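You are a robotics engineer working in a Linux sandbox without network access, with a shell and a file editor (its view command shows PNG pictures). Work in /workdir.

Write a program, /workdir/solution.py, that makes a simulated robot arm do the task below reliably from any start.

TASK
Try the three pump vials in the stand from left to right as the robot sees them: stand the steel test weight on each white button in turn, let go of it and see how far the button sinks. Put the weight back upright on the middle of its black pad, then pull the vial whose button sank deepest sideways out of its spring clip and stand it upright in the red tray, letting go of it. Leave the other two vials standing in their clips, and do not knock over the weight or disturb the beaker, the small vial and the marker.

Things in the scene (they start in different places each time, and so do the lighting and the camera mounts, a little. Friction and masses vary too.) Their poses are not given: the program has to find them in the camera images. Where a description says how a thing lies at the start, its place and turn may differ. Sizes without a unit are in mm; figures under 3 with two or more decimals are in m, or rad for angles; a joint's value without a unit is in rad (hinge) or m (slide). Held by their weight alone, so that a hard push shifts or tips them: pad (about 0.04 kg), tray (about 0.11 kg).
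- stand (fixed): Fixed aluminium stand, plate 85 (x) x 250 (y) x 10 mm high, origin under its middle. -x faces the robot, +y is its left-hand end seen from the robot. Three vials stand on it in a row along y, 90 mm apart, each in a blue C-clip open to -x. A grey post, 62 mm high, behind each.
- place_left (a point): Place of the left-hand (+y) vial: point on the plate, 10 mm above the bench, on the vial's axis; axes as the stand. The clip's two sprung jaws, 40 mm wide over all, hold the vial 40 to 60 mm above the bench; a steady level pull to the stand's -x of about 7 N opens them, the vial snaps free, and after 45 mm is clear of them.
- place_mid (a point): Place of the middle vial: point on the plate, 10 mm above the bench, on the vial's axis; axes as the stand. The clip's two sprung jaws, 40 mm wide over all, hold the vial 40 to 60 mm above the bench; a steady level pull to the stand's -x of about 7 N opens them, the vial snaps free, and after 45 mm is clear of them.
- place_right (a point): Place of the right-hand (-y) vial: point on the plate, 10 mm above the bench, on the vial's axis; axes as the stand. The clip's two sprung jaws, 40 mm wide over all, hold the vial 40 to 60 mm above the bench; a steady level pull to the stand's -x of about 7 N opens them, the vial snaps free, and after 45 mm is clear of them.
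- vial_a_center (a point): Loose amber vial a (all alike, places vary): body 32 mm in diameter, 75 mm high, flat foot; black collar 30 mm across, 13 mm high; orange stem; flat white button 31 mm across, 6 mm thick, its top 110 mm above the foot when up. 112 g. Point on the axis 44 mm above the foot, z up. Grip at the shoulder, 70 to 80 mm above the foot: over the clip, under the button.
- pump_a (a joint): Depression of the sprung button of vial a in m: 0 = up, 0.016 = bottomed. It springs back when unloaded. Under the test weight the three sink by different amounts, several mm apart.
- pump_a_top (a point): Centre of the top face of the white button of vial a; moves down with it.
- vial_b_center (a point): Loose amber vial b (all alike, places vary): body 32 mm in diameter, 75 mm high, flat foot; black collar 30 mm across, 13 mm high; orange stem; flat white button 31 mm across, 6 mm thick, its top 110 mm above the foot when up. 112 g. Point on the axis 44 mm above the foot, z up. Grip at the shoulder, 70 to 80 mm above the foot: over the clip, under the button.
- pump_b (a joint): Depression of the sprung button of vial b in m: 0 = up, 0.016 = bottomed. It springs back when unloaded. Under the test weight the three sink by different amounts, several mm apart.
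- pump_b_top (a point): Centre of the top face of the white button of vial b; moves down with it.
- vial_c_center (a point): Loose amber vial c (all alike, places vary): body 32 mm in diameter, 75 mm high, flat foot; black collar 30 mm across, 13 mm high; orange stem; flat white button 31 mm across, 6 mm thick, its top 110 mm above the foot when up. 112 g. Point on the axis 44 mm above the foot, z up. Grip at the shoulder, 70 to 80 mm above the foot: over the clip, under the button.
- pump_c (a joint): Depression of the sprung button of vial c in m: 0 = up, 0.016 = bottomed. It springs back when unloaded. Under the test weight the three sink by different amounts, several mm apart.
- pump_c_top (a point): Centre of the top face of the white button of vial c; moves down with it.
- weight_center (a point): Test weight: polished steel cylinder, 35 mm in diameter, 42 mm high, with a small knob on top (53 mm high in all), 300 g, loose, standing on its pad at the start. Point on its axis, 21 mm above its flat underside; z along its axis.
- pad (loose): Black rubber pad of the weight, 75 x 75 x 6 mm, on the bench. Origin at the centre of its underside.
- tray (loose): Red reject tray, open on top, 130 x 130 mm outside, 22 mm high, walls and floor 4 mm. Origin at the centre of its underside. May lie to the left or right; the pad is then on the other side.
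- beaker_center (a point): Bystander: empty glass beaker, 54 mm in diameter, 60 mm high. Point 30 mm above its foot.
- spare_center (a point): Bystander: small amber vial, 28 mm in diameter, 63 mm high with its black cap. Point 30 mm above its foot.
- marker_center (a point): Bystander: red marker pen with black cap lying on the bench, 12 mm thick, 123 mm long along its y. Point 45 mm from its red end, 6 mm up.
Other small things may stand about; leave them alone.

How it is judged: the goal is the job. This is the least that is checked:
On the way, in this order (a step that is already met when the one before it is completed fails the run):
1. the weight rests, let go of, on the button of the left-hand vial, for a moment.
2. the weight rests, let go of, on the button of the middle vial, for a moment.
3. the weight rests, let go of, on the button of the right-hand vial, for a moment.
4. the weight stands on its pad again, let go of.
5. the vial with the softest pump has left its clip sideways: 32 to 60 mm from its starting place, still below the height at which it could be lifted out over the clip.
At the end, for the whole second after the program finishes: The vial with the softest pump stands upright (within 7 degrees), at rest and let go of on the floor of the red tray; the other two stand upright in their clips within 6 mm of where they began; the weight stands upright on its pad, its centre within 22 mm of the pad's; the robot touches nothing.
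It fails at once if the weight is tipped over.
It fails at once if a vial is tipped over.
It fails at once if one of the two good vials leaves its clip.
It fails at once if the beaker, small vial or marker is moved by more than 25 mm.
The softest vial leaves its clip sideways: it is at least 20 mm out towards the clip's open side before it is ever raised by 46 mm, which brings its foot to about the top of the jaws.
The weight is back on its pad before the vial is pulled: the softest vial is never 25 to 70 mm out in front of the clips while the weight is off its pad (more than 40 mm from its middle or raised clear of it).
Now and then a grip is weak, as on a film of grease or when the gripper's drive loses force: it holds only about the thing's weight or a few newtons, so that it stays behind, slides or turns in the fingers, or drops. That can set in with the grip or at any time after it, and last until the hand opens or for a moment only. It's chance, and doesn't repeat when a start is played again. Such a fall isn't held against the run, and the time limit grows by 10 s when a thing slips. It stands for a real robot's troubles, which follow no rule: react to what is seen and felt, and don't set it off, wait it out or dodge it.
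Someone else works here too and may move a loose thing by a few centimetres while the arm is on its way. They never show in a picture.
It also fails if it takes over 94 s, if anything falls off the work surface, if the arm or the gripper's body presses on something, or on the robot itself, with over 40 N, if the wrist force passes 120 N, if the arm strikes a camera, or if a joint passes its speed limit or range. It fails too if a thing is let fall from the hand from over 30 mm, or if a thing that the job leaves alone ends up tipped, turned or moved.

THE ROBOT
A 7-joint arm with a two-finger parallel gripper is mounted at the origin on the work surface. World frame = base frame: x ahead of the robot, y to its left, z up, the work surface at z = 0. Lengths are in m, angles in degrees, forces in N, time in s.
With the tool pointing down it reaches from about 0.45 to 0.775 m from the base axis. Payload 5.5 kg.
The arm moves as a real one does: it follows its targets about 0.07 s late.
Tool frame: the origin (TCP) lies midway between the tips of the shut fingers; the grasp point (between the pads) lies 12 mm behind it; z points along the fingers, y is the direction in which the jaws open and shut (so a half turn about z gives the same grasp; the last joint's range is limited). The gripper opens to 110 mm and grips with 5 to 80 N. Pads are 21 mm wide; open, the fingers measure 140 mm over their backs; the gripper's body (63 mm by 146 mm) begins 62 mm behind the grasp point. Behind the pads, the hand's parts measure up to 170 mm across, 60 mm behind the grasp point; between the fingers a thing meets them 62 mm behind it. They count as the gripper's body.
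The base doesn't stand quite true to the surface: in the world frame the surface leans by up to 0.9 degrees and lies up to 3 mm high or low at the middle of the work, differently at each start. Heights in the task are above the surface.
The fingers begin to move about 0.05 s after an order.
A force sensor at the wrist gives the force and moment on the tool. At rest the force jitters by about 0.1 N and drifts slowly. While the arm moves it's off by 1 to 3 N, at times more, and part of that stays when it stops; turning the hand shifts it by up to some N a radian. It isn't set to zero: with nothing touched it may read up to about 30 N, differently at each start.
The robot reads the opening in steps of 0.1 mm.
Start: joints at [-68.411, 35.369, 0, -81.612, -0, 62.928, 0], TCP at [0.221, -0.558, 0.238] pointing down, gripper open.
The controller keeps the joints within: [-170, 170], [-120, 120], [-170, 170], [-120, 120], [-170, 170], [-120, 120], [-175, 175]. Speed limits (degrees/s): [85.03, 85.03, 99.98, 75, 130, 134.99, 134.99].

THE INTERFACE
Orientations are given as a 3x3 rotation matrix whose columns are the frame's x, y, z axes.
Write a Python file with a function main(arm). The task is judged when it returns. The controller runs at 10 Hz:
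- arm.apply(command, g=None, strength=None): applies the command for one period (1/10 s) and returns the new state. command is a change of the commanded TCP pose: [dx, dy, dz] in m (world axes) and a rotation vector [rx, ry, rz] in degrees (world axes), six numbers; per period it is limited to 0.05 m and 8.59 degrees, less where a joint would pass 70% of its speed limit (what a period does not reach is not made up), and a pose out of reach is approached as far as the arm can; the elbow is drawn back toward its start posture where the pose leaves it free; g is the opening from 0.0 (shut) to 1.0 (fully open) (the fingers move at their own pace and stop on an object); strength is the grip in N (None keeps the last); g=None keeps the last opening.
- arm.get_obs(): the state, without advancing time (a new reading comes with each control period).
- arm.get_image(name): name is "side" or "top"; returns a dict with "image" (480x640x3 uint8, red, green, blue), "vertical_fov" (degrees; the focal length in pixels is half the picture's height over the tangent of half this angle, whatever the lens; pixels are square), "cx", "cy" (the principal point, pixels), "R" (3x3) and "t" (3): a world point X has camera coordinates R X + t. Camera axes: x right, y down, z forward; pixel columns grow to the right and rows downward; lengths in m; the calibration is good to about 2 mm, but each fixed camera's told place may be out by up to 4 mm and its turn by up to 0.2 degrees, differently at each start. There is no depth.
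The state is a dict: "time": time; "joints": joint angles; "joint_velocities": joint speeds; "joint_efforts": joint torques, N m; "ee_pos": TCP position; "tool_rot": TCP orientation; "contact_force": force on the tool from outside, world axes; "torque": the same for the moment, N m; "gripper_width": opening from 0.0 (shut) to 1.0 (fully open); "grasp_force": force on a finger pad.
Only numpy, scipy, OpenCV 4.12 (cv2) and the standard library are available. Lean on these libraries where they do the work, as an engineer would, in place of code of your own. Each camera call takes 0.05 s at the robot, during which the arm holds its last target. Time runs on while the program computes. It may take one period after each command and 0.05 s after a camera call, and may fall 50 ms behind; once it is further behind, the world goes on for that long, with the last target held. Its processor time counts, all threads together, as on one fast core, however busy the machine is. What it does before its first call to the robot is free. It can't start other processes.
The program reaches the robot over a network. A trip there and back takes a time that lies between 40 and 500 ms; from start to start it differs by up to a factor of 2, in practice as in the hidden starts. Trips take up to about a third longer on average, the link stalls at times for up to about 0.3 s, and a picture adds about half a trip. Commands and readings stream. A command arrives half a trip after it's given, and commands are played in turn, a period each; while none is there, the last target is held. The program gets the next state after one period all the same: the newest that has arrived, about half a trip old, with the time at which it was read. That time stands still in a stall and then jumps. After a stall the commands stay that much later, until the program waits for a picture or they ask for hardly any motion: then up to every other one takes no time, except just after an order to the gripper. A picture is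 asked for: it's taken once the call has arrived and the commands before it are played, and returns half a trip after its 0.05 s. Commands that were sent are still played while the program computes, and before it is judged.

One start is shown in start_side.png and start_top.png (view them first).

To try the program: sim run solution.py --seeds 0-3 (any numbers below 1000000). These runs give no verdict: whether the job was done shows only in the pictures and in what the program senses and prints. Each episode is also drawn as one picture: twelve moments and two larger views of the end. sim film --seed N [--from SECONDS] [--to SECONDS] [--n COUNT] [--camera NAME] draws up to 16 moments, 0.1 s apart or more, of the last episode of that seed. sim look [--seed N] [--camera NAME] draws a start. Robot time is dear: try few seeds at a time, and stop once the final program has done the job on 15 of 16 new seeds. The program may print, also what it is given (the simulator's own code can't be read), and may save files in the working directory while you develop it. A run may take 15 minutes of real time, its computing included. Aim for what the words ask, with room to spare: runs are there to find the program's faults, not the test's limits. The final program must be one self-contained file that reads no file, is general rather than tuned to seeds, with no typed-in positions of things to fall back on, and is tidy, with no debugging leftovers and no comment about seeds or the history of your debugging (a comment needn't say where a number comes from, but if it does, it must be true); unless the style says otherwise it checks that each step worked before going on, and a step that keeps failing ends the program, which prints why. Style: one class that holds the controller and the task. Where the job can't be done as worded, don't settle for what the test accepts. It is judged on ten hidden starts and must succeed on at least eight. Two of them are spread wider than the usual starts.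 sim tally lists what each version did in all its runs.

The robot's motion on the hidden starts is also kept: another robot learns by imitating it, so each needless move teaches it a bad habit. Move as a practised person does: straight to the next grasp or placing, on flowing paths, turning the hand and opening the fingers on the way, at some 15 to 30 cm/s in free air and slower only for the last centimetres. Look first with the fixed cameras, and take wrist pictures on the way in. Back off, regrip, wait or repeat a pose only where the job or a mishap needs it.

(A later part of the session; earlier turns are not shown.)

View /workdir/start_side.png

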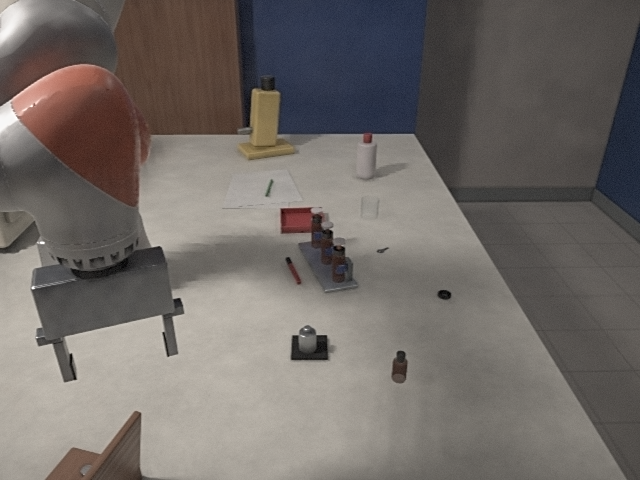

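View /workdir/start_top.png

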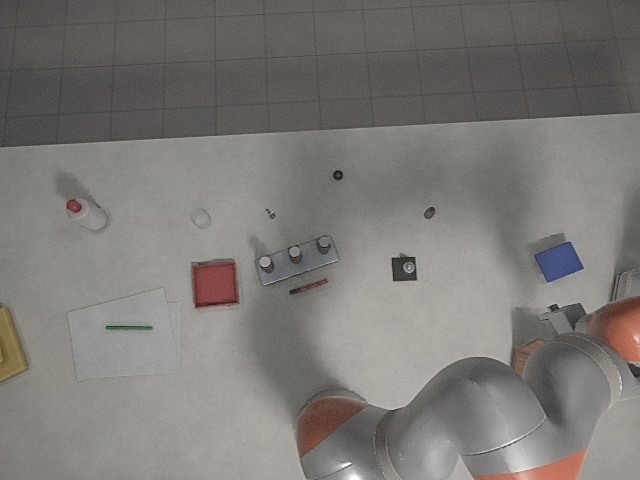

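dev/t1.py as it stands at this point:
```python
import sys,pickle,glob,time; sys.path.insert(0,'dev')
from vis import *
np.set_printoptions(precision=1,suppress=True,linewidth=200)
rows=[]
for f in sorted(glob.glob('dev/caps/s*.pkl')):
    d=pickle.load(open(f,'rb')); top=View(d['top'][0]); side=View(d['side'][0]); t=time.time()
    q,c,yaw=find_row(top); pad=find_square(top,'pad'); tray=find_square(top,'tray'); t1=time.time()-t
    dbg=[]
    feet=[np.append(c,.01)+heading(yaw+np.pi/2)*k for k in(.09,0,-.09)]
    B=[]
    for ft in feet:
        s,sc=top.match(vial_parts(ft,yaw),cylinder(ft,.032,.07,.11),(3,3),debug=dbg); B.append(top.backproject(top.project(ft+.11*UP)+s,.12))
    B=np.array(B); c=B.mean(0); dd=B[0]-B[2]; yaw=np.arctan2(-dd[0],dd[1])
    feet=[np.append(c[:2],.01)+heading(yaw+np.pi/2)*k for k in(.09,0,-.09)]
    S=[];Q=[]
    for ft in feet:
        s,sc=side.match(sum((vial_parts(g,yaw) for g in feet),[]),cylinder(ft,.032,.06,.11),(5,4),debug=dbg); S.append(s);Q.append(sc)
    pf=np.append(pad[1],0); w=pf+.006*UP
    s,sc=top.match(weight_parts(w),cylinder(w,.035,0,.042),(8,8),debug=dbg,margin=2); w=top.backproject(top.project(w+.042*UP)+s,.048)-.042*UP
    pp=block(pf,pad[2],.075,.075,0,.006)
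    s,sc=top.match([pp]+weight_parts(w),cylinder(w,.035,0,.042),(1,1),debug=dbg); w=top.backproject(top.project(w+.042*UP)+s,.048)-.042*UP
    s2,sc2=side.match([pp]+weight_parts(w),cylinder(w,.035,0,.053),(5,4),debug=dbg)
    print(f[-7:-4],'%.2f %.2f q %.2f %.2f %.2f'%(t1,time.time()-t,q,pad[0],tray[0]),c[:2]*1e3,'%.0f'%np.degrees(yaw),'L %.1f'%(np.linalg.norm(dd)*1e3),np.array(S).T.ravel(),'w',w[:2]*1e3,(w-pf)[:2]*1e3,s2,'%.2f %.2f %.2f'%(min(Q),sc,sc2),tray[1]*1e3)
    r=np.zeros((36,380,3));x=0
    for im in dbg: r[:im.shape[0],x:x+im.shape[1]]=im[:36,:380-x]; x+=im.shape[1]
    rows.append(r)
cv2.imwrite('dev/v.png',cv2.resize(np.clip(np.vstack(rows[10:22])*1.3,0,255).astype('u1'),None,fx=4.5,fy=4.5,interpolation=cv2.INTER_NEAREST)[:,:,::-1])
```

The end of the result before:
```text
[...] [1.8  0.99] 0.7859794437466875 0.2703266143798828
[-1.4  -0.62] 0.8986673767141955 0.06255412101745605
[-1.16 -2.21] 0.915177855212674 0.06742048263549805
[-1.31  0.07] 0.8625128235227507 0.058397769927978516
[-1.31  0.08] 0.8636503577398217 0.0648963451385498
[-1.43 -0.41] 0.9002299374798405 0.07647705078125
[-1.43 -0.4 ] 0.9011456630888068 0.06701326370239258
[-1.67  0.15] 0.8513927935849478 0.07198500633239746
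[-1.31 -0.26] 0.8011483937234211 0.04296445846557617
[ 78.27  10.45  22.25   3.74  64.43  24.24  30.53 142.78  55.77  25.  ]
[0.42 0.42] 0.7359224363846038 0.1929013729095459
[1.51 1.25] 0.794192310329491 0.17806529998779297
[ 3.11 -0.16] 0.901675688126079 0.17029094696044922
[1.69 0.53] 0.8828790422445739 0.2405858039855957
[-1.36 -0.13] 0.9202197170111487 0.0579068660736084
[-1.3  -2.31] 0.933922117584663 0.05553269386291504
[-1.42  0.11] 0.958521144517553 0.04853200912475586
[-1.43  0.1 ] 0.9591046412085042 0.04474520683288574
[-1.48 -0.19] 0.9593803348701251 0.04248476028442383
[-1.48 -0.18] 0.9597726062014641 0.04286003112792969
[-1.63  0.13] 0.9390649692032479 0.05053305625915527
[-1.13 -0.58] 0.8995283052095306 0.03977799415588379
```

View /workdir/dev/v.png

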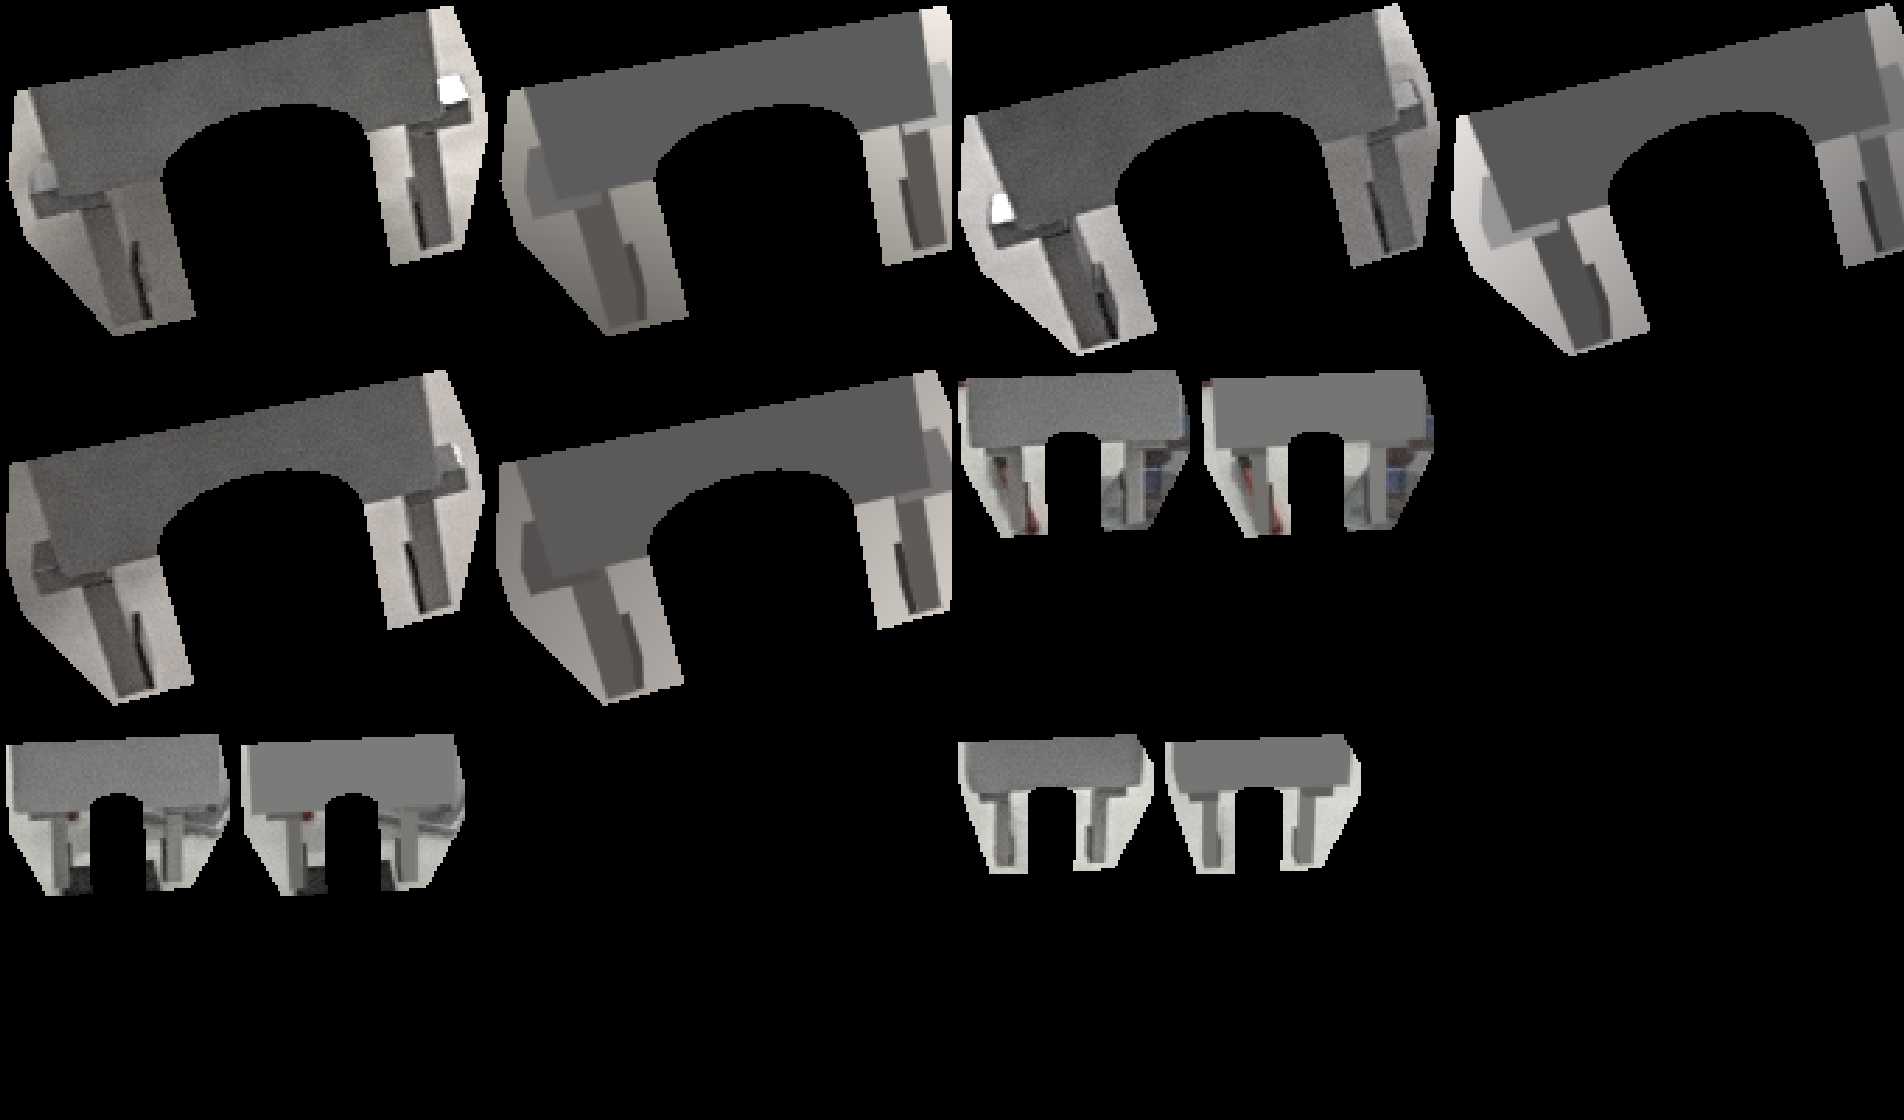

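```bash
cd /workdir; cat > solution.py <<'E'
"""Test three pump vials with a steel weight and put the softest one in the reject tray.

Things are found in the two fixed cameras by matching projected shape models.  The cameras'
errors and the bench's lean are estimated together with the things' places, with a picture of
the hand to tie them to the robot.  Lengths are in m, angles in rad, forces in N.  A thing's
place is its `foot`, the middle of its underside; `yaw` is the heading along which the jaws shut.
"""
import itertools
from types import SimpleNamespace

import cv2
import numpy as np
from scipy.interpolate import BPoly
from scipy.optimize import least_squares
from scipy.spatial.transform import Rotation

UP = np.array([0.0, 0.0, 1.0])

# Things
PLATE_TOP, PITCH = 0.010, 0.090
VIAL_WIDTH, VIAL_TOP = 0.032, 0.110
WEIGHT_WIDTH, WEIGHT_BODY, WEIGHT_TOP = 0.035, 0.042, 0.053
SQUARES = {"pad": (0.075, 0.006), "tray": (0.130, 0.022)}    # side and height
PAD_TOP, TRAY_FLOOR = 0.006, 0.004
LOW_THINGS = 0.075          # a height that clears everything in the work area but the three vials
PLACES = ("left", "middle", "right")

# Robot
PERIOD, STROKE = 0.1, 0.110
UPPER_ARM, FOREARM, SHOULDER_HEIGHT, WRIST_TO_TIP = 0.42, 0.40, 0.36, 0.284
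CRUISE, GENTLE, CREEP, ACCELERATION = 0.28, 0.06, 0.015, 0.8
TURN_RATE, ELBOW_RATE = np.radians(55), np.radians(42)
OPENING = 0.060
WEIGHT_HANG, VIAL_HANG = 0.009, 0.064       # how far a held thing's foot is below the fingertips
SOFT_GRIP, WEIGHT_GRIP, VIAL_GRIP, TIGHT_GRIP = 14.0, 35.0, 45.0, 70.0
TOUCH, BLOCKED = 5.0, 25.0
TRIES = 4

# Plan view of the bench within the arm's reach
PLAN_ORIGIN, PLAN_CELL, PLAN_SIZE = np.array([0.24, -0.56]), 0.003, (210, 374)


# ---------------------------------------------------------------- shapes
# A part is an array of the corners of a convex solid; a model lists its parts back to front.

def heading(angle):
    return np.array([np.cos(angle), np.sin(angle), 0.0])


RING = np.array([heading(a) for a in np.linspace(0, 2 * np.pi, 20, endpoint=False)])


def cylinder(foot, width, bottom, top):
    rim = foot + RING * width / 2
    return np.vstack([rim + bottom * UP, rim + top * UP])


def capped(foot, width, bottom, top):
    """A cylinder and, as a part of its own, its top face."""
    return [cylinder(foot, width, bottom, top), cylinder(foot, width, top, top)]


def block(foot, yaw, length, width, bottom, top):
    along, across = heading(yaw) * length / 2, heading(yaw + np.pi / 2) * width / 2
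    return np.array([foot + i * along + j * across + z * UP
                     for i in (-1, 1) for j in (-1, 1) for z in (bottom, top)])


def weight_model(foot):
    return capped(foot, WEIGHT_WIDTH, 0, WEIGHT_BODY) + capped(foot, 0.016, WEIGHT_BODY, WEIGHT_TOP)


def weight_hull(foot):
    return cylinder(foot, WEIGHT_WIDTH, 0, WEIGHT_TOP)


def vial_model(foot):
    """Body, collar, stem and button."""
    return [cylinder(foot, VIAL_WIDTH, 0, 0.075), *capped(foot, 0.030, 0.075, 0.088),
            cylinder(foot, 0.010, 0.088, 0.104), *capped(foot, 0.031, 0.105, VIAL_TOP)]


def vial_hull(foot):
    return cylinder(foot, VIAL_WIDTH, 0, VIAL_TOP)


def stand_model(feet, yaw):
    """The plate, then post, clip and vial of each place."""
    parts = [block(feet[1] - 0.005 * heading(yaw), yaw, 0.085, 0.250, -PLATE_TOP, 0)]
    for foot in feet:
        parts += [block(foot + 0.025 * heading(yaw), yaw, 0.012, 0.040, 0, 0.052),
                  cylinder(foot, VIAL_WIDTH, 0, 0.030), cylinder(foot, 0.038, 0.030, 0.050),
                  cylinder(foot, VIAL_WIDTH, 0.050, 0.075), *vial_model(foot)[1:]]
    return parts


def hand_model(tip, yaw, opening):
    """Pad, finger and carriage of each jaw, then the gripper's body."""
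    parts = []
    for jaw in (heading(yaw), -heading(yaw)):
        face = tip + jaw * opening / 2
        parts += [block(face + jaw * 0.002, yaw, 0.004, 0.021, 0, 0.025),
                  block(face + jaw * 0.009, yaw, 0.0105, 0.022, 0, 0.078),
                  block(face + jaw * 0.016, yaw, 0.024, 0.030, 0.065, 0.078)]
    return parts + [block(tip, yaw, 0.143, 0.056, 0.078, 0.150)]


def square_part(kind, foot, yaw, border=0.0):
    side, height = SQUARES[kind]
    return block(foot, yaw, side + 2 * border, side + 2 * border, 0, height)


# ---------------------------------------------------------------- vision

def make_view(shot):
    image = shot["image"].astype(np.float32)
    focal = image.shape[0] / 2 / np.tan(np.radians(shot["vertical_fov"]) / 2)
    return SimpleNamespace(image=image, R=np.array(shot["R"]), t=np.array(shot["t"]),
                           K=np.array([[focal, 0, shot["cx"]], [0, focal, shot["cy"]], [0, 0, 1]]))


def corrected(view, error):
    """The view with its camera turned by error[:3] and shifted by error[3:]."""
    turn = cv2.Rodrigues(error[:3])[0]
    return SimpleNamespace(image=view.image, K=view.K, R=turn @ view.R, t=turn @ view.t + error[3:])


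def eye(view):
    return -view.R.T @ view.t


def project(view, points):
    rays = (points @ view.R.T + view.t) @ view.K.T
    return rays[..., :2] / rays[..., 2:]


def shifted(view, point, shift, axis=2):
    """The point whose image lies `shift` pixels from that of `point`, equal to it on one axis."""
    ray = view.R.T @ np.linalg.solve(view.K, np.append(project(view, point) + shift, 1))
    return eye(view) + ray * (point - eye(view))[axis] / ray[axis]


def plan_view(view, image, height):
    """The image resampled on a level plane; columns run along x and rows along y."""
    corner = view.R @ np.append(PLAN_ORIGIN, height) + view.t
    warp = view.K @ np.column_stack([view.R[:, :2] * PLAN_CELL, corner])
    return cv2.warpPerspective(image, warp, PLAN_SIZE, flags=cv2.INTER_LINEAR | cv2.WARP_INVERSE_MAP,
                               borderMode=cv2.BORDER_REPLICATE)


def plan_cell(points):
    cells = np.rint((points[..., :2] - PLAN_ORIGIN) / PLAN_CELL).astype(int)
    return np.clip(cells, 0, np.array(PLAN_SIZE) - 1)


def plan_peaks(score, least):
    """Places and heights of the local maxima of a plan view."""
    rows, columns = np.nonzero((score == cv2.dilate(score, np.ones((11, 11)))) & (score > least))
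    return PLAN_ORIGIN + np.column_stack([columns, rows]) * PLAN_CELL, score[rows, columns]


def paint(image, corners, value):
    cv2.fillConvexPoly(image, cv2.convexHull(np.rint(corners * 16).astype(np.int32)), value, shift=4)


def bench_shade(view, size):
    return cv2.medianBlur(view.image.mean(2).astype(np.uint8), size).astype(np.float32) + 1


def edge_depths(view, part, pixels):
    """Inward normals of a part's outline, and how far each pixel is inside each edge."""
    corners = cv2.convexHull(project(view, part).astype(np.float32))[:, 0].astype(float)
    edges = np.roll(corners, -1, 0) - corners
    lengths = np.linalg.norm(edges, axis=1)
    real = lengths > 1e-3
    normals = np.column_stack([-edges[real, 1], edges[real, 0]]) / lengths[real, None]
    return normals, pixels @ normals.T - np.sum(normals * corners[real], 1)


def match(view, model, hull, reach, hidden=(), backdrop=None):
    """Slide a model over the image by up to `reach` pixels, each part taking its best colour.

    Only pixels around `hull` and outside the `hidden` parts count.  `backdrop` shows what is
    behind the model, up to brightness.  Returns the best shift and the share of the contrast
    not due to the backdrop that the model explains there, which is 0 if it is mostly hidden.
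    """
    corners = project(view, hull)
    low, high = corners.min(0).astype(int) - 3, corners.max(0).astype(int) + 5
    pixels = np.mgrid[low[0]:high[0], low[1]:high[1]].reshape(2, -1).T
    pixels = pixels[edge_depths(view, hull, pixels)[1].min(1) > -2.5]
    count = len(pixels)
    for part in hidden:
        pixels = pixels[edge_depths(view, part, pixels)[1].min(1) < -1]
    if len(pixels) < 0.45 * count:
        return np.zeros(2), 0.0
    outlines = [edge_depths(view, part, pixels) for part in reversed(model)]
    outlines = [(normals, depths) for normals, depths in outlines if depths.min(1).max() > -1]
    shading = np.column_stack([np.ones(len(pixels)), (pixels - pixels.mean(0)) / 20])

    def unexplained(shift, parts, seen, behind):
        """Residual colours, indexed by pixel, trial position and channel."""
        bare, layers = np.ones(len(pixels)), []
        for normals, depths in parts:
            cover = np.clip(0.5 + (depths - normals @ shift).min(1) / 1.4, 0, 1)
            layers.append(bare * cover)
            bare = bare * (1 - cover)
        basis = np.column_stack(layers + [bare[:, None] * shading]).astype(np.float32)
        solver = np.linalg.solve(basis.T @ basis + 0.01 * np.eye(basis.shape[1]), basis.T)

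        def rest(colours):
            flat = colours.reshape(len(pixels), -1)
            return (flat - basis @ (solver @ flat)).reshape(colours.shape)

        residual = rest(seen)
        if behind is None:
            return residual
        pattern = rest(behind * bare[:, None, None])
        gain = np.maximum((residual * pattern).sum((0, 2)), 0) / ((pattern ** 2).sum((0, 2)) + 1)
        return residual - pattern * gain[:, None]

    steps = np.mgrid[-reach[0]:reach[0] + 1, -reach[1]:reach[1] + 1].reshape(2, -1).T
    at = np.clip(pixels[:, None] + steps, 0, np.array(view.image.shape[1::-1]) - 1)
    seen = view.image[at[..., 1], at[..., 0]]
    behind = None if backdrop is None else backdrop[at[..., 1], at[..., 0]]
    contrast = (unexplained(np.zeros(2), [], seen, behind) ** 2).sum((0, 2)) + 1
    best = np.argmin((unexplained(np.zeros(2), outlines, seen, behind) ** 2).sum((0, 2)) / contrast)
    seen, behind = seen[:, [best]], None if backdrop is None else behind[:, [best]]
    fit = least_squares(lambda shift: unexplained(shift, outlines, seen, behind).ravel(), np.zeros(2),
                        bounds=(-1.5, 1.5), loss="soft_l1", f_scale=10, diff_step=None,
                        xtol=1e-2, ftol=1e-4, max_nfev=8)
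    return steps[best] + fit.x, 1 - (fit.fun ** 2).sum() / contrast[best]


def vial_spots(top):
    """Places where the top camera sees a bright button over a dark body, and how clearly."""
    grey = cv2.GaussianBlur(top.image.mean(2), (0, 0), 2)
    bench = plan_view(top, bench_shade(top, 41), 0.06)
    button = np.minimum(plan_view(top, grey, PLATE_TOP + VIAL_TOP), 1.2 * bench)
    return plan_peaks((button - plan_view(top, grey, 0.025)) / bench, 0.15)


def find_stand(top):
    """x and y of the middle vial and the stand's turn, from three vials in a row."""
    spots, clarity = vial_spots(top)
    rows = []
    for right, left in itertools.combinations(range(len(spots)), 2):
        span = spots[left] - spots[right]
        off_middle = np.linalg.norm(spots - (spots[left] + spots[right]) / 2, axis=1)
        if abs(np.hypot(*span) - 2 * PITCH) < 0.012 and off_middle.min() < 0.008:
            row = [left, off_middle.argmin(), right]
            rows.append((clarity[row].min() - np.ptp(clarity[row]), *spots[row].mean(0),
                         np.arctan2(-span[0], span[1])))
    if not rows:
        raise RuntimeError("the row of vials is not to be seen")
    return np.array(max(rows)[1:])


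def find_square(view, kind, level, near=None, hidden=()):
    """Foot and turn of the black pad or red tray, and how well it fits (up to 1).

    With `near`, the last known foot, only its surroundings are searched, and that place is
    kept unless another fits clearly better.
    """
    image = cv2.GaussianBlur(view.image, (0, 0), 0.8)
    if kind == "tray":
        likeness = ((image[..., 0] - image[..., 1:].max(2)) / (image.mean(2) + 10) - 0.17) / 0.08
    else:
        likeness = (0.6 - image.max(2) / bench_shade(view, 81)) / 0.12
    likeness = np.clip(likeness, -1, 1)
    for part in hidden:
        paint(likeness, project(view, part), 0)
    side, height = SQUARES[kind]
    plan = plan_view(view, likeness, level + height / 2)
    first, last = np.zeros(2, int), np.array(PLAN_SIZE)
    slant = np.zeros(2)
    if near is not None:
        first, last = plan_cell(near - 0.08 - side), plan_cell(near + 0.08 + side)
        slant = (near - eye(view))[:2] / (eye(view) - near)[2]
    plan = plan[first[1]:last[1], first[0]:last[0]]
    half, turns, scores = int(0.9 * side / PLAN_CELL) + 6, np.radians(np.arange(0, 90, 7.5)), []
    for turn in turns:
        kernel = np.zeros((2 * half + 1, 2 * half + 1), np.float32)
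        for border, value in ((0.012, -0.5), (0.0, 1.0)):
            corners = square_part(kind, -UP * height / 2, turn, border)
            paint(kernel, (corners[:, :2] + corners[:, 2:] * slant) / PLAN_CELL + half, value)
        scores.append(cv2.filter2D(plan, -1, kernel / np.abs(kernel).sum(), borderType=cv2.BORDER_CONSTANT))
    scores = np.array(scores)
    turn, row, column = np.unravel_index(scores.argmax(), scores.shape)
    if near is not None:
        u, v = plan_cell(near) - first
        stay = scores[:, max(v - 2, 0):v + 3, max(u - 1, 0):u + 2].max((1, 2))
        if stay.max() > scores.max() - 0.04:
            return near, turns[stay.argmax()], stay.max()
    foot = np.append(PLAN_ORIGIN + (first + [column, row]) * PLAN_CELL, level)
    return foot, turns[turn], scores.max()


def pad_backdrop(view, pad, yaw):
    """A drawing of the empty pad on a bare bench."""
    drawing = np.full(view.image.shape, 100, np.float32)
    paint(drawing, project(view, square_part("pad", pad, yaw, -0.001)), (0, 0, 0))
    return cv2.GaussianBlur(drawing, (0, 0), 0.6)


def clutter_map(top, pad, yaw):
    """Plan view of whatever stands out from the bench, the pad apart."""
    grey = cv2.GaussianBlur(top.image.mean(2), (0, 0), 0.8)
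    clutter = np.clip((np.abs(grey / bench_shade(top, 31) - 1) - 0.07) / 0.05, 0, 1)
    paint(clutter, project(top, square_part("pad", pad, yaw, 0.008)), 0)
    return plan_view(top, clutter, pad[2] + 0.03)


# ---------------------------------------------------------------- paths

def curve(*controls):
    """Points along a Bezier curve; two controls give a straight line."""
    return BPoly(np.array(controls)[:, None], [0, 1])(np.linspace(0, 1, 40 * (len(controls) - 1)))


def at_height(point, z):
    return np.array([point[0], point[1], z])


def swing(start, end, rise, fall):
    """An arc round the robot's base that leaves upwards and arrives downwards."""
    a, b = (np.array([np.hypot(*p[:2]), np.arctan2(p[1], p[0]), p[2]]) for p in (start, end))
    radius, bearing, z = curve(a, a + rise * UP, b + fall * UP, b).T
    return np.column_stack([radius * np.cos(bearing), radius * np.sin(bearing), z])


def schedule(path, yaws, limits):
    """One (x, y, z, yaw) per control period along a path, from rest to rest within the limits."""
    keep = np.append(True, np.linalg.norm(np.diff(path, axis=0), axis=1) > 1e-6)
    poses, limits = np.column_stack([path, yaws])[keep], limits[keep]
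    if len(poses) < 3:
        return poses[-1:]
    steps = np.linalg.norm(np.diff(poses[:, :3], axis=0), axis=1)
    length = np.append(0, np.cumsum(steps))
    rates = np.gradient(poses, length, axis=0)
    bend = np.linalg.norm(np.gradient(rates[:, :3], length, axis=0), axis=1)
    wrist_squared = (poses[:, :2] ** 2).sum(1) + (poses[:, 2] + WRIST_TO_TIP - SHOULDER_HEIGHT) ** 2
    elbow = np.arccos(np.clip((wrist_squared - UPPER_ARM ** 2 - FOREARM ** 2) / (2 * UPPER_ARM * FOREARM), -1, 1))
    speed = np.min([limits, np.maximum(np.sqrt(1.5 * ACCELERATION / (bend + 1e-6)), GENTLE),
                    TURN_RATE / (np.abs(rates[:, 3]) + 1e-6),
                    ELBOW_RATE / (np.abs(np.gradient(elbow, length)) + 1e-6)], axis=0)
    speed[[0, -1]] = 0
    gain = 2 * ACCELERATION * length
    speed = np.sqrt(np.maximum(np.minimum(np.minimum.accumulate(speed ** 2 - gain) + gain,
                                          np.minimum.accumulate((speed ** 2 + gain)[::-1])[::-1] - gain), 0))
    times = np.append(0, np.cumsum(2 * steps / (speed[1:] + speed[:-1])))
    ticks = np.linspace(0, times[-1], int(np.ceil(times[-1] / PERIOD)) + 1)[1:]
    return np.column_stack([np.interp(ticks, times, column) for column in poses.T])


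def wrist_allows(yaw, place):
    """The yaw nearest to the wanted one that keeps the last joint within its range."""
    return max(yaw, np.arctan2(place[1], place[0]) - np.radians(72))


class PumpTest:
    """The arm's controller and the task."""

    def __init__(self, arm):
        self.arm = arm
        self.state = arm.get_obs()
        self.tip = np.array(self.state["ee_pos"])       # commanded pose
        self.rotation = np.array(self.state["tool_rot"])
        self.yaw = np.arctan2(self.rotation[1, 1], self.rotation[0, 1])
        self.opening, self.strength = STROKE, WEIGHT_GRIP
        self.empty_force = self.force()

        self.first = {}                                 # each camera's picture of the start
        self.sightings = []                             # (camera, thing, height, pixel, accuracy)
        self.camera_error = {"top": np.zeros(6), "side": np.zeros(6)}
        self.bench = np.zeros(3)                        # height at the middle of the work, slopes
        self.guess = np.zeros(24)
        self.vials = self.stand_yaw = self.weight = self.pad = self.pad_yaw = self.tray = None
        self.clutter = self.hand_seen_at = None

    # ------------------------------------------------------------ controller

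    def step(self, pose=None):
        """Command (x, y, z, yaw), or the present pose again, for one period."""
        tip, self.yaw = (self.tip, self.yaw) if pose is None else (pose[:3], pose[3])
        jaw = heading(self.yaw)
        rotation = np.column_stack([np.cross(UP, jaw), jaw, -UP])
        turn = Rotation.from_matrix(rotation @ self.rotation.T).as_rotvec(degrees=True)
        self.state = self.arm.apply(np.append(tip - self.tip, turn), self.opening / STROKE, self.strength)
        self.tip, self.rotation = tip, rotation

    def force(self):
        return np.array(self.state["contact_force"])

    def width(self):
        return self.state["gripper_width"] * STROKE

    def wait_for(self, done, periods):
        for _ in range(periods):
            self.step()
            if done():
                return True
        return False

    def follow(self, path, yaw=None, limits=CRUISE, stop=lambda: False):
        """Run along a path, turning on its level stretch; False if `stop` broke it off."""
        across = np.append(0, np.cumsum(np.linalg.norm(np.diff(path[:, :2], axis=0), axis=1)
                                        + 0.02 * np.abs(np.diff(path[:, 2]))))
        share = across / max(across[-1], 1e-9)
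        yaws = self.yaw + (0 if yaw is None else yaw - self.yaw) * share ** 2 * (3 - 2 * share)
        arriving = np.linalg.norm(path - path[-1], axis=1) < 0.012
        before, last = self.force(), self.tip
        for pose in schedule(path, yaws, np.minimum(limits, np.where(arriving, GENTLE, CRUISE))):
            last = self.tip
            self.step(pose)
            if stop():
                self.step(np.append(self.tip + (self.tip - last) * [0.4, 0.4, 0], self.yaw))
                return False
            if np.linalg.norm(self.force() - before) > 2 * BLOCKED:
                raise RuntimeError("the hand ran into something")
        return True

    def settle(self):
        """Wait until the arm reports that it has arrived; make up any motion it fell short of."""
        goal = self.tip
        if not self.wait_for(lambda: np.linalg.norm(self.state["ee_pos"] - goal) < 0.0015, 12):
            self.tip = np.array(self.state["ee_pos"])
            self.follow(curve(self.tip, goal))

    def route(self, goal, leave, enter, hang=0.0, lead=None):
        """Straight up to height `leave`, over the vials in an arc, and down from height `enter`."""
        if lead is None:
            lead = curve(self.tip, at_height(self.tip, max(leave, self.tip[2])))
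        start, end = lead[-1], at_height(goal, enter)
        least = 0.02 + 0.08 * np.linalg.norm((end - start)[:2])
        extra = np.arange(0, 0.25, 0.02)
        rises = least + extra if start[2] > self.tip[2] + 0.005 else np.append(0, least + extra)
        # (radius, height of the underside above the fingertips) of the load, fingers and body
        outline = [(0.020, -hang - (0.02 if hang else 0)), (0.046, 0.0), (0.080, 0.070)]
        for rise, fall in sorted(itertools.product(rises, least + extra), key=lambda h: np.hypot(*h)):
            arc = swing(start, end, rise, fall)
            if all(np.all((np.linalg.norm((arc - foot)[:, :2], axis=1) > radius + 0.028)
                          | (arc[:, 2] + under > foot[2] + VIAL_TOP + 0.008)
                          | (np.linalg.norm(arc - start, axis=1) < 0.03) & (arc[:, 2] >= start[2])
                          | (np.linalg.norm((arc - end)[:, :2], axis=1) < 0.004))
                   for foot in self.vials for radius, under in outline):
                return np.vstack([lead, arc, curve(end, goal)])
        raise RuntimeError("there is no clear path past the vials")

    def descent(self, goal, centred_by):
        """Down to the goal, being right above it by the given height."""
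        above = at_height(goal, min(centred_by, self.tip[2] - 0.002))
        return np.vstack([curve(self.tip, at_height(goal, self.tip[2]), above), curve(above, goal)])

    def grip(self, width, strength):
        """Shut the fingers; True once they press on something of the expected width."""
        self.empty_force = self.force()
        self.opening, self.strength = 0.0, strength
        self.wait_for(lambda: self.width() < width + 0.002, 15)
        firm = (self.state["grasp_force"] > 0.8 * strength
                or self.wait_for(lambda: self.state["grasp_force"] > 0.8 * strength, 3))
        return firm and abs(self.width() - width) < 0.003

    def release(self):
        self.opening = OPENING
        if not self.wait_for(lambda: self.width() > OPENING - 0.012, 20):
            raise RuntimeError("the fingers do not open")

    def stand_on(self, foot, hang):
        """Lower the held thing onto something hard until the wrist feels it, and let go."""
        self.strength = SOFT_GRIP
        path = self.descent(foot + (hang - 0.008) * UP, foot[2] + hang + 0.03)
        hanging = self.force()[2]
        self.follow(path, limits=np.where(path[:, 2] < foot[2] + hang + 0.004, CREEP, 2 * GENTLE),
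                    stop=lambda: self.force()[2] - hanging > TOUCH)
        self.release()

    # ------------------------------------------------------------ perception

    def look(self, camera):
        view = make_view(self.arm.get_image(camera))
        self.state = self.arm.get_obs()
        self.first.setdefault(camera, view)
        return corrected(view, self.camera_error[camera])

    def on_bench(self, place, height=0.0):
        return at_height(place, self.bench @ [1, place[0] - 0.6, place[1]] + height)

    def adopt(self, guess):
        """Take over camera errors, bench plane and places; return the feet of things by name."""
        top, side, self.bench, stand, weight, pad, tray = np.split(guess, [6, 12, 15, 18, 20, 22])
        self.camera_error = {"top": top, "side": side}
        self.stand_yaw = stand[2]
        self.vials = [self.on_bench(stand + k * PITCH * heading(stand[2] + np.pi / 2), PLATE_TOP)
                      for k in (1, 0, -1)]
        self.weight, self.pad, self.tray = self.on_bench(weight, PAD_TOP), self.on_bench(pad), self.on_bench(tray)
        return dict(zip(PLACES, self.vials), weight=self.weight, pad=self.pad, tray=self.tray,
                    hand=self.hand_seen_at)

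    def adjust(self):
        """Fit camera errors, bench plane and places to all sightings; return both start views."""
        camera_spread = [np.radians(0.11)] * 3 + [0.0025] * 3
        spread = np.array(2 * camera_spread + [0.0018, 0.007, 0.007] + 9 * [10.0])

        def views():
            return {name: corrected(view, self.camera_error[name]) for name, view in self.first.items()}

        def misfit(guess):
            feet, cameras = self.adopt(guess), views()
            return np.concatenate([(project(cameras[camera], feet[thing] + height * UP) - pixel) / accuracy
                                   for camera, thing, height, pixel, accuracy in self.sightings]
                                  + [guess / spread])

        self.guess = least_squares(misfit, self.guess, x_scale=0.003, loss="soft_l1", f_scale=2, max_nfev=6).x
        self.adopt(self.guess)
        return views()["top"], views()["side"]

    def note(self, camera, view, thing, foot, height, shift=0.0, accuracy=0.25):
        self.sightings.append((camera, thing, height, project(view, foot + height * UP) + shift, accuracy))

    def vials_before(self, view, place):
        """The vials that may hide something at this place from the camera."""
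        return [cylinder(foot, 0.040, 0, VIAL_TOP) for foot in self.vials
                if np.linalg.norm((foot - eye(view))[:2]) < np.linalg.norm((place - eye(view))[:2]) - 0.02]

    def hand_parts(self):
        return hand_model(self.tip, self.yaw, self.width())

    def survey(self):
        """Find everything in one picture from each camera."""
        top, side = self.look("top"), self.look("side")
        self.guess[15:18] = find_stand(top)
        (pad, self.pad_yaw, pad_fit), (tray, _, tray_fit) = (find_square(top, kind, 0.0) for kind in SQUARES)
        if min(pad_fit, tray_fit) < 0.35:
            raise RuntimeError("the pad or the tray is not to be seen")
        weight = self.weight_on_pad(top, pad, (8, 8))
        if weight is None:
            raise RuntimeError("the weight is not on its pad")
        self.clutter = clutter_map(top, pad, self.pad_yaw)
        self.guess[18:] = np.concatenate([weight[:2], pad[:2], tray[:2]])
        self.adopt(self.guess)
        self.note("top", top, "weight", weight, WEIGHT_BODY)
        self.note("top", top, "pad", pad, PAD_TOP / 2)
        self.note("top", top, "tray", tray, SQUARES["tray"][1] / 2)
        stand = stand_model(self.vials, self.stand_yaw)
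        for place, foot in zip(PLACES, self.vials):
            self.note("top", top, place, foot, VIAL_TOP, match(top, stand, vial_hull(foot), (3, 3))[0], 0.3)
            shift, fit = match(side, stand, cylinder(foot, VIAL_WIDTH, 0.06, VIAL_TOP), (8, 7))
            if fit < 0.6:
                raise RuntimeError(f"the side camera does not show the {place} vial")
            self.note("side", side, place, foot, 0.095, shift, 0.2)
        _, side = self.adjust()
        shift, fit = match(side, weight_model(self.weight), weight_hull(self.weight), (2, 3),
                           self.vials_before(side, self.weight), pad_backdrop(side, self.pad, self.pad_yaw))
        if fit > 0.4:
            self.note("side", side, "weight", self.weight, WEIGHT_BODY / 2, shift, 0.4)
            self.adjust()

    def weight_on_pad(self, view, pad, reach, hidden=()):
        """Foot of the weight if it is seen standing on the pad."""
        foot, backdrop = pad + PAD_TOP * UP, pad_backdrop(view, pad, self.pad_yaw)
        for span, covered in ((reach, ()), ((1, 1), hidden)):
            shift, fit = match(view, weight_model(foot), weight_hull(foot), span, covered, backdrop)
            foot = shifted(view, foot + WEIGHT_BODY * UP, shift) - WEIGHT_BODY * UP
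        return foot if fit > 0.4 else None

    def calibrate(self, side):
        """Tie the estimates to the robot by where the side camera sees the open hand."""
        hull = np.vstack([block(self.tip, self.yaw, 0.146, 0.063, 0.07, 0.095),
                          block(self.tip, self.yaw, 0.100, 0.020, 0, 0.010)])
        shift, fit = match(side, self.hand_parts(), hull, (5, 4), self.vials_before(side, self.tip),
                           self.first["side"].image)
        if fit > 0.5:
            self.hand_seen_at = self.tip
            self.note("side", side, "hand", self.tip, 0.04, shift)
            placed = self.adjust()[1]
            side.R, side.t = placed.R, placed.t

    def recheck(self, side, kind, foot, load=()):
        """Foot and turn of the pad or tray now, in case it has been moved."""
        hidden = [*self.vials_before(side, foot), *self.hand_parts(), *load]
        now, yaw, _ = find_square(side, kind, foot[2], foot, hidden)
        if now is not foot:
            print(f"The {kind} has been moved by {1000 * np.linalg.norm(now - foot):.0f} mm.")
        return self.on_bench(now), yaw

    def check_pad(self, side, load):
        pad, yaw = self.recheck(side, "pad", self.pad, load)
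        if np.linalg.norm(pad - self.pad) > 0.001:
            self.pad, self.pad_yaw = pad, yaw

    def weight_on_button(self, side, foot):
        """Foot of the weight if it is seen on a button near the given place."""
        for reach in ((4, 6), (1, 1)):
            shift, fit = match(side, [cylinder(foot, 0.031, -0.005, 0)] + weight_model(foot),
                               cylinder(foot, WEIGHT_WIDTH, -0.005, WEIGHT_TOP), reach,
                               self.hand_parts(), self.first["side"].image)
            foot = shifted(side, foot + 0.025 * UP, shift, axis=1) - 0.025 * UP
        return foot if fit > 0.5 else None

    def free_yaw(self, foot):
        """The yaw for a low grasp: clear of other things, and open to the side camera."""
        fingers = np.array([[s * a, b] for s in (-1, 1) for a in np.arange(0.030, 0.056, 0.004)
                            for b in np.arange(-0.016, 0.017, 0.004)])

        def cost(yaw):
            axes = np.array([heading(yaw), heading(yaw + np.pi / 2)])
            u, v = plan_cell(foot + fingers @ axes).T
            beyond_body = np.maximum(np.abs((self.vials - foot) @ axes.T) - [0.073, 0.032], 0)
            gap = np.linalg.norm(beyond_body, axis=1).min() - VIAL_WIDTH / 2
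            return 8 * self.clutter[v, u].mean() + 300 * max(0.018 - gap, 0) + abs(yaw)

        return min((wrist_allows(yaw, foot) for yaw in np.radians(np.arange(-90, 91, 5))), key=cost)

    # ------------------------------------------------------------ task

    def approach_weight(self):
        """Go over the weight on its pad, look again, and come down around it."""
        self.opening = OPENING
        over = self.weight + (WEIGHT_TOP + 0.025) * UP
        self.follow(self.route(over, self.tip[2], over[2] + 0.001), self.free_yaw(over))
        self.step()
        side = self.look("side")
        if self.hand_seen_at is None:
            self.calibrate(side)
        was = self.pad
        self.check_pad(side, [weight_hull(self.weight)])
        self.weight = self.on_bench(self.weight + self.pad - was, PAD_TOP)
        seen = self.weight_on_pad(side, self.pad, (13, 7), self.vials_before(side, self.pad))
        if seen is not None and np.any(np.abs(project(side, seen) - project(side, self.weight)) > 1.5):
            print(f"The weight has been moved by {1000 * np.linalg.norm(seen - self.weight):.0f} mm.")
            self.weight = self.on_bench(seen, PAD_TOP)
        self.follow(self.descent(self.weight + WEIGHT_HANG * UP, self.weight[2] + WEIGHT_TOP + 0.005))

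    def grip_weight(self):
        for _ in range(TRIES):
            if self.grip(WEIGHT_WIDTH, WEIGHT_GRIP):
                return
            print("The grip on the weight is poor; taking hold again.")
            self.release()
        raise RuntimeError("the weight cannot be gripped")

    def carry_weight(self, goal, enter, yaw):
        leave = max(self.tip[2] + 0.036, self.on_bench(self.tip, LOW_THINGS)[2])
        path = self.route(goal, leave, enter, WEIGHT_HANG)
        if not self.follow(path, yaw, stop=lambda: self.width() < WEIGHT_WIDTH - 0.004):
            raise RuntimeError("the weight was lost")

    def test(self, index):
        """Stand the weight on a button, let go, and return how far the button sank."""
        button = self.vials[index] + VIAL_TOP * UP
        goal = button + (WEIGHT_HANG - 0.002) * UP
        self.grip_weight()
        self.carry_weight(goal, goal[2] + 0.032, np.clip(self.yaw, *np.radians([-30, 20])))
        self.settle()
        pressing = lambda: self.force()[2] - self.empty_force[2] > 3.0
        if pressing():
            self.follow(curve(self.tip, self.tip + 0.03 * UP), limits=CREEP, stop=lambda: not pressing())
        self.release()
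        self.step()
        feet = []
        while len(feet) < 2 or abs(feet[-1][2] - feet[-2][2]) > 0.0007 and len(feet) < 5:
            self.step()
            feet.append(self.weight_on_button(self.look("side"), button - 0.008 * UP))
            if feet[-1] is None:
                raise RuntimeError(f"the weight is not standing on the {PLACES[index]} button")
        self.weight = np.mean(feet[-2:], axis=0)
        print([np.round((f-button)*1000,2) for f in feet])
        self.follow(curve(self.tip, at_height(self.tip, self.weight[2] + WEIGHT_HANG)))
        return button[2] - self.weight[2]

    def return_weight(self):
        self.grip_weight()
        over = self.pad + LOW_THINGS * UP
        self.carry_weight(over, over[2] + 0.001, self.free_yaw(over))
        side = self.look("side")
        self.check_pad(side, [cylinder(self.tip, WEIGHT_WIDTH, -WEIGHT_HANG, WEIGHT_TOP)])
        self.stand_on(self.pad + PAD_TOP * UP, WEIGHT_HANG)
        self.weight = self.pad + PAD_TOP * UP
        side = self.look("side")
        print(self.weight_on_pad(side, self.pad, (3, 3), self.vials_before(side, self.pad) + self.hand_parts()), self.weight)

    def reject(self, index):
        foot, out = self.vials[index], -heading(self.stand_yaw)
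        grasp = foot + VIAL_HANG * UP + 0.0005 * out
        self.follow(self.route(grasp, self.on_bench(self.tip, LOW_THINGS)[2], foot[2] + VIAL_TOP + 0.012),
                    wrist_allows(self.stand_yaw, foot))
        for _ in range(TRIES):
            if self.grip(VIAL_WIDTH, VIAL_GRIP):
                break
            self.release()
        del self.vials[index]
        clear = self.tip + 0.048 * out + 0.002 * UP
        lead = np.vstack([curve(self.tip, clear),
                          curve(clear, clear + 0.017 * out, clear + 0.017 * out + 0.05 * UP)])
        over = self.tray + (VIAL_HANG + 0.065) * UP
        path = self.route(over, 0, over[2] + 0.001, VIAL_HANG, lead)
        limits = np.where(np.linalg.norm(path - self.tip, axis=1) < 0.025, GENTLE, CRUISE)
        if not self.follow(path, wrist_allows(self.yaw, over), limits, stop=lambda: self.width() < 0.025):
            raise RuntimeError("the vial was lost")
        side = self.look("side")
        self.tray, _ = self.recheck(side, "tray", self.tray, [vial_hull(self.tip - VIAL_HANG * UP)])
        self.stand_on(self.tray + TRAY_FLOOR * UP, VIAL_HANG)
        self.follow(curve(self.tip, self.tip + 0.075 * UP))
        self.look("side")

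    def run(self):
        self.survey()
        self.approach_weight()
        sinks = [self.test(index) for index in range(3)]
        softest = int(np.argmax(sinks))
        print("The buttons sank " + ", ".join(f"{1000 * s:.1f}" for s in sinks)
              + f" mm from left to right: the {PLACES[softest]} pump is the softest.")
        self.return_weight()
        self.reject(softest)


def main(arm):
    cv2.setNumThreads(1)
    try:
        PumpTest(arm).run()
    except RuntimeError as reason:
        print(f"Stopped: {reason}.")
E
cat > dev/t5.py <<'E'
import sys,pickle,glob,time; sys.path.insert(0,'.')
import solution as S
from solution import *
np.set_printoptions(precision=1,suppress=True,linewidth=220)
om=S.match; Q=[]
def m(*a,**k):
    r=om(*a,**k); Q.append(round(float(r[1]),2)); return r
S.match=m
class A:
    def __init__(s,d): s.d=d
    def get_obs(s): return s.d['obs']
    def get_image(s,n): return s.d[n][0]
for f in sorted(glob.glob('dev/caps/s*.pkl')):
    d=pickle.load(open(f,'rb')); p=PumpTest(A(d)); t=time.time(); Q.clear()
    try: p.survey()
    except RuntimeError as e: print(f,e,Q); continue
    t=time.time()-t
    feet=p.adopt(p.guess); V={n:corrected(v,p.camera_error[n]) for n,v in p.first.items()}
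    res=np.array([project(V[c],feet[th]+h*UP)-px for c,th,h,px,a in p.sightings])
    side=V['side']; hid=p.vials_before(side,p.pad); q=list(Q)
    pad=find_square(side,'pad',p.pad[2],p.pad+[.03,-.02,0],hid+[weight_hull(p.weight)]); tr=find_square(side,'tray',p.tray[2],p.tray+[-.02,.03,0],p.vials_before(side,p.tray))
    w=p.weight_on_pad(side,p.pad,(13,7),hid)
    print(f[-7:-4],'%.2f'%t,q[1],min(q[2:8]),q[8],'res %.2f'%abs(res).max(),'bench',p.bench*1e3,'w-pad',(p.weight-p.pad)[:2]*1e3,'yaw %.0f'%np.degrees(p.free_yaw(p.weight)),'| pad',(pad[0]-p.pad)[:2]*1e3,'%.2f'%pad[2],'tray',(tr[0]-p.tray)[:2]*1e3,'%.2f'%tr[2],'w',None if w is None else (w-p.weight)[:2]*1e3,Q[-1])
E
OMP_NUM_THREADS=1 python3 dev/t5.py
```

```text
s00 0.36 0.65 0.74 0.09 res 0.60 bench [-0.6  0.9  1.5] w-pad [15.5  4.8] yaw 0 | pad [ 1.4 -3.5] 0.67 tray [-2.1  7.9] 0.90 w None 0.17
s01 0.38 0.76 0.81 0.5 res 0.76 bench [-2.1 -0.1  0.1] w-pad [ 0.4 -3.6] yaw 0 | pad [-0.4  0.6] 0.57 tray [-3.5  8.9] 0.91 w [ 0.9 -2.2] 0.58
s02 0.37 0.83 0.78 0.54 res 0.37 bench [ 0.4 -0.3  3. ] w-pad [0.8 5.9] yaw 0 | pad [2.4 0.3] 0.57 tray [-1.  0.] 0.87 w [-0.5  0.1] 0.58
s03 0.33 0.83 0.61 0.1 res 1.21 bench [-0.4  0.  -0.1] w-pad [0.6 6.1] yaw 0 | pad [ 0.4 -2.5] 0.65 tray [ 3.3 -2.6] 0.85 w None 0.07
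s04 0.33 0.87 0.81 0.4 res 0.99 bench [0.2 0.  0. ] w-pad [-3.4 11.8] yaw 0 | pad [-0.   6.4] 0.57 tray [-3.1  6.4] 0.90 w [ -3.5 -37.4] 0.47
s05 0.36 0.7 0.8 0.53 res 0.48 bench [-0.2 -2.  11.8] w-pad [-4.8 12.3] yaw 0 | pad [-4.1  3.5] 0.60 tray [-1.9  0.9] 0.90 w [-1.8  0.3] 0.58
s06 0.33 0.74 0.84 0.66 res 1.24 bench [ 0.7 -0.   0.1] w-pad [-11.8   5.2] yaw 0 | pad [0.2 6. ] 0.55 tray [-2.8  2.9] 0.90 w [-0.1  8. ] 0.7
s07 0.32 0.76 0.61 0.2 res 3.37 bench [ 1.5 -0.  -0. ] w-pad [6.8 0.2] yaw 0 | pad [-0.1 -5.8] 0.61 tray [-3.1 -5.7] 0.87 w None 0.31
s08 0.32 0.87 0.82 0.54 res 0.93 bench [-1.5 -1.8  1.2] w-pad [-0.4 -3.3] yaw 0 | pad [-0.3 -0.4] 0.48 tray [-0.7  3. ] 0.90 w [0.3 3.2] 0.6
s09 0.35 0.81 0.8 0.24 res 0.98 bench [ 0.  0. -0.] w-pad [ 3.6 -0.2] yaw 0 | pad [-5.9  0.1] 0.55 tray [-2.9 -2.9] 0.57 w None 0.36
s10 0.33 0.77 0.83 0.59 res 1.63 bench [ 1.  -0.1  0.2] w-pad [-0.5  2.9] yaw 0 | pad [-5.8 15.1] 0.39 tray [-2.7  2.8] 0.77 w [-6.3 10.8] 0.62
s11 0.39 0.89 0.8 0.3 res 0.80 bench [-0.5 -0.5 -0.4] w-pad [-0.5  9.1] yaw 0 | pad [-0.2  3.3] 0.53 tray [-2.8 -0.5] 0.77 w None 0.31
s12 0.29 0.89 0.83 0.34 res 0.82 bench [ 0.3  0.7 -1.3] w-pad [ 4.2 11. ] yaw 0 | pad [1.  2.2] 0.62 tray [-1.6 -6.6] 0.88 w [  1.1 -32.9] 0.45
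s13 0.31 0.82 0.78 0.0 res 0.79 bench [-0.1 -0.1 -0.2] w-pad [-5.2 11.8] yaw 0 | pad [-1.7 -0.1] 0.21 tray [ 1.6 -0.1] 0.91 w None 0.0
s14 0.34 0.91 0.65 0.56 res 0.98 bench [-0.6  0.1 -0.3] w-pad [-9.5  5.3] yaw 0 | pad [ 0.2 -3.5] 0.61 tray [3.2 2.6] 0.93 w [ 1.2 -4.8] 0.6
s15 0.32 0.83 0.8 0.66 res 0.94 bench [ -1.1 -12.4  -0.4] w-pad [ 5.9 -5.4] yaw 0 | pad [3.3 3.6] 0.52 tray [ 0.3 -2.4] 0.90 w [-0.2  5.6] 0.72
s16 0.33 0.77 0.8 0.55 res 0.46 bench [ 0.4 -6.2  0.2] w-pad [ 6.7 -2.3] yaw 0 | pad [0.4 0.3] 0.51 tray [0.9 5.7] 0.91 w [-1.3  2.1] 0.49
s17 0.33 0.81 0.85 0.75 res 0.33 bench [-0.2  1.1  1.6] w-pad [-5.8 -6.2] yaw 0 | pad [-1.7  0.9] 0.54 tray [ 1.  -1.9] 0.89 w [ 0.3 -0. ] 0.75
s18 0.36 0.78 0.85 0.59 res 0.25 bench [ 1.   0.5 -0.2] w-pad [-9.   2.6] yaw 0 | pad [-3.1 -0.1] 0.54 tray [-0.   2.5] 0.89 w [-1.7 -1.5] 0.63
s19 0.46 0.77 0.8 0.54 res 0.23 bench [-0.3 10.6 15.5] w-pad [0.6 8.9] yaw 0 | pad [ 0.5 -0.5] 0.58 tray [-0.4  4.1] 0.93 w [-1.3  4.9] 0.57
s20 0.39 0.86 0.78 0.52 res 0.63 bench [  0.7   5.8 -14.9] w-pad [ 0.1 -6.1] yaw 0 | pad [-0.5  1.8] 0.52 tray [-1.6  0.7] 0.89 w [-0.4 -0.6] 0.75
s21 0.34 0.74 0.75 0.37 res 2.62 bench [-0.9 -0.1  0.1] w-pad [9.9 4.8] yaw 0 | pad [-3.   3.1] 0.58 tray [-6.  3.] 0.87 w [-1.9 19.4] 0.47
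s22 0.36 0.89 0.8 0.64 res 0.61 bench [-0.6 -2.  -6.5] w-pad [-0.9  5.5] yaw 0 | pad [0.9 3.8] 0.50 tray [4.2 1.1] 0.85 w [0.8 0.7] 0.67
s23 0.33 0.93 0.46 0.18 res 7.82 bench [-0.8 -0.1 -0.3] w-pad [3.1 5.6] yaw 0 | pad [-16.6  11.1] 0.50 tray [-25.5   4.7] 0.90 w None 0.28
```

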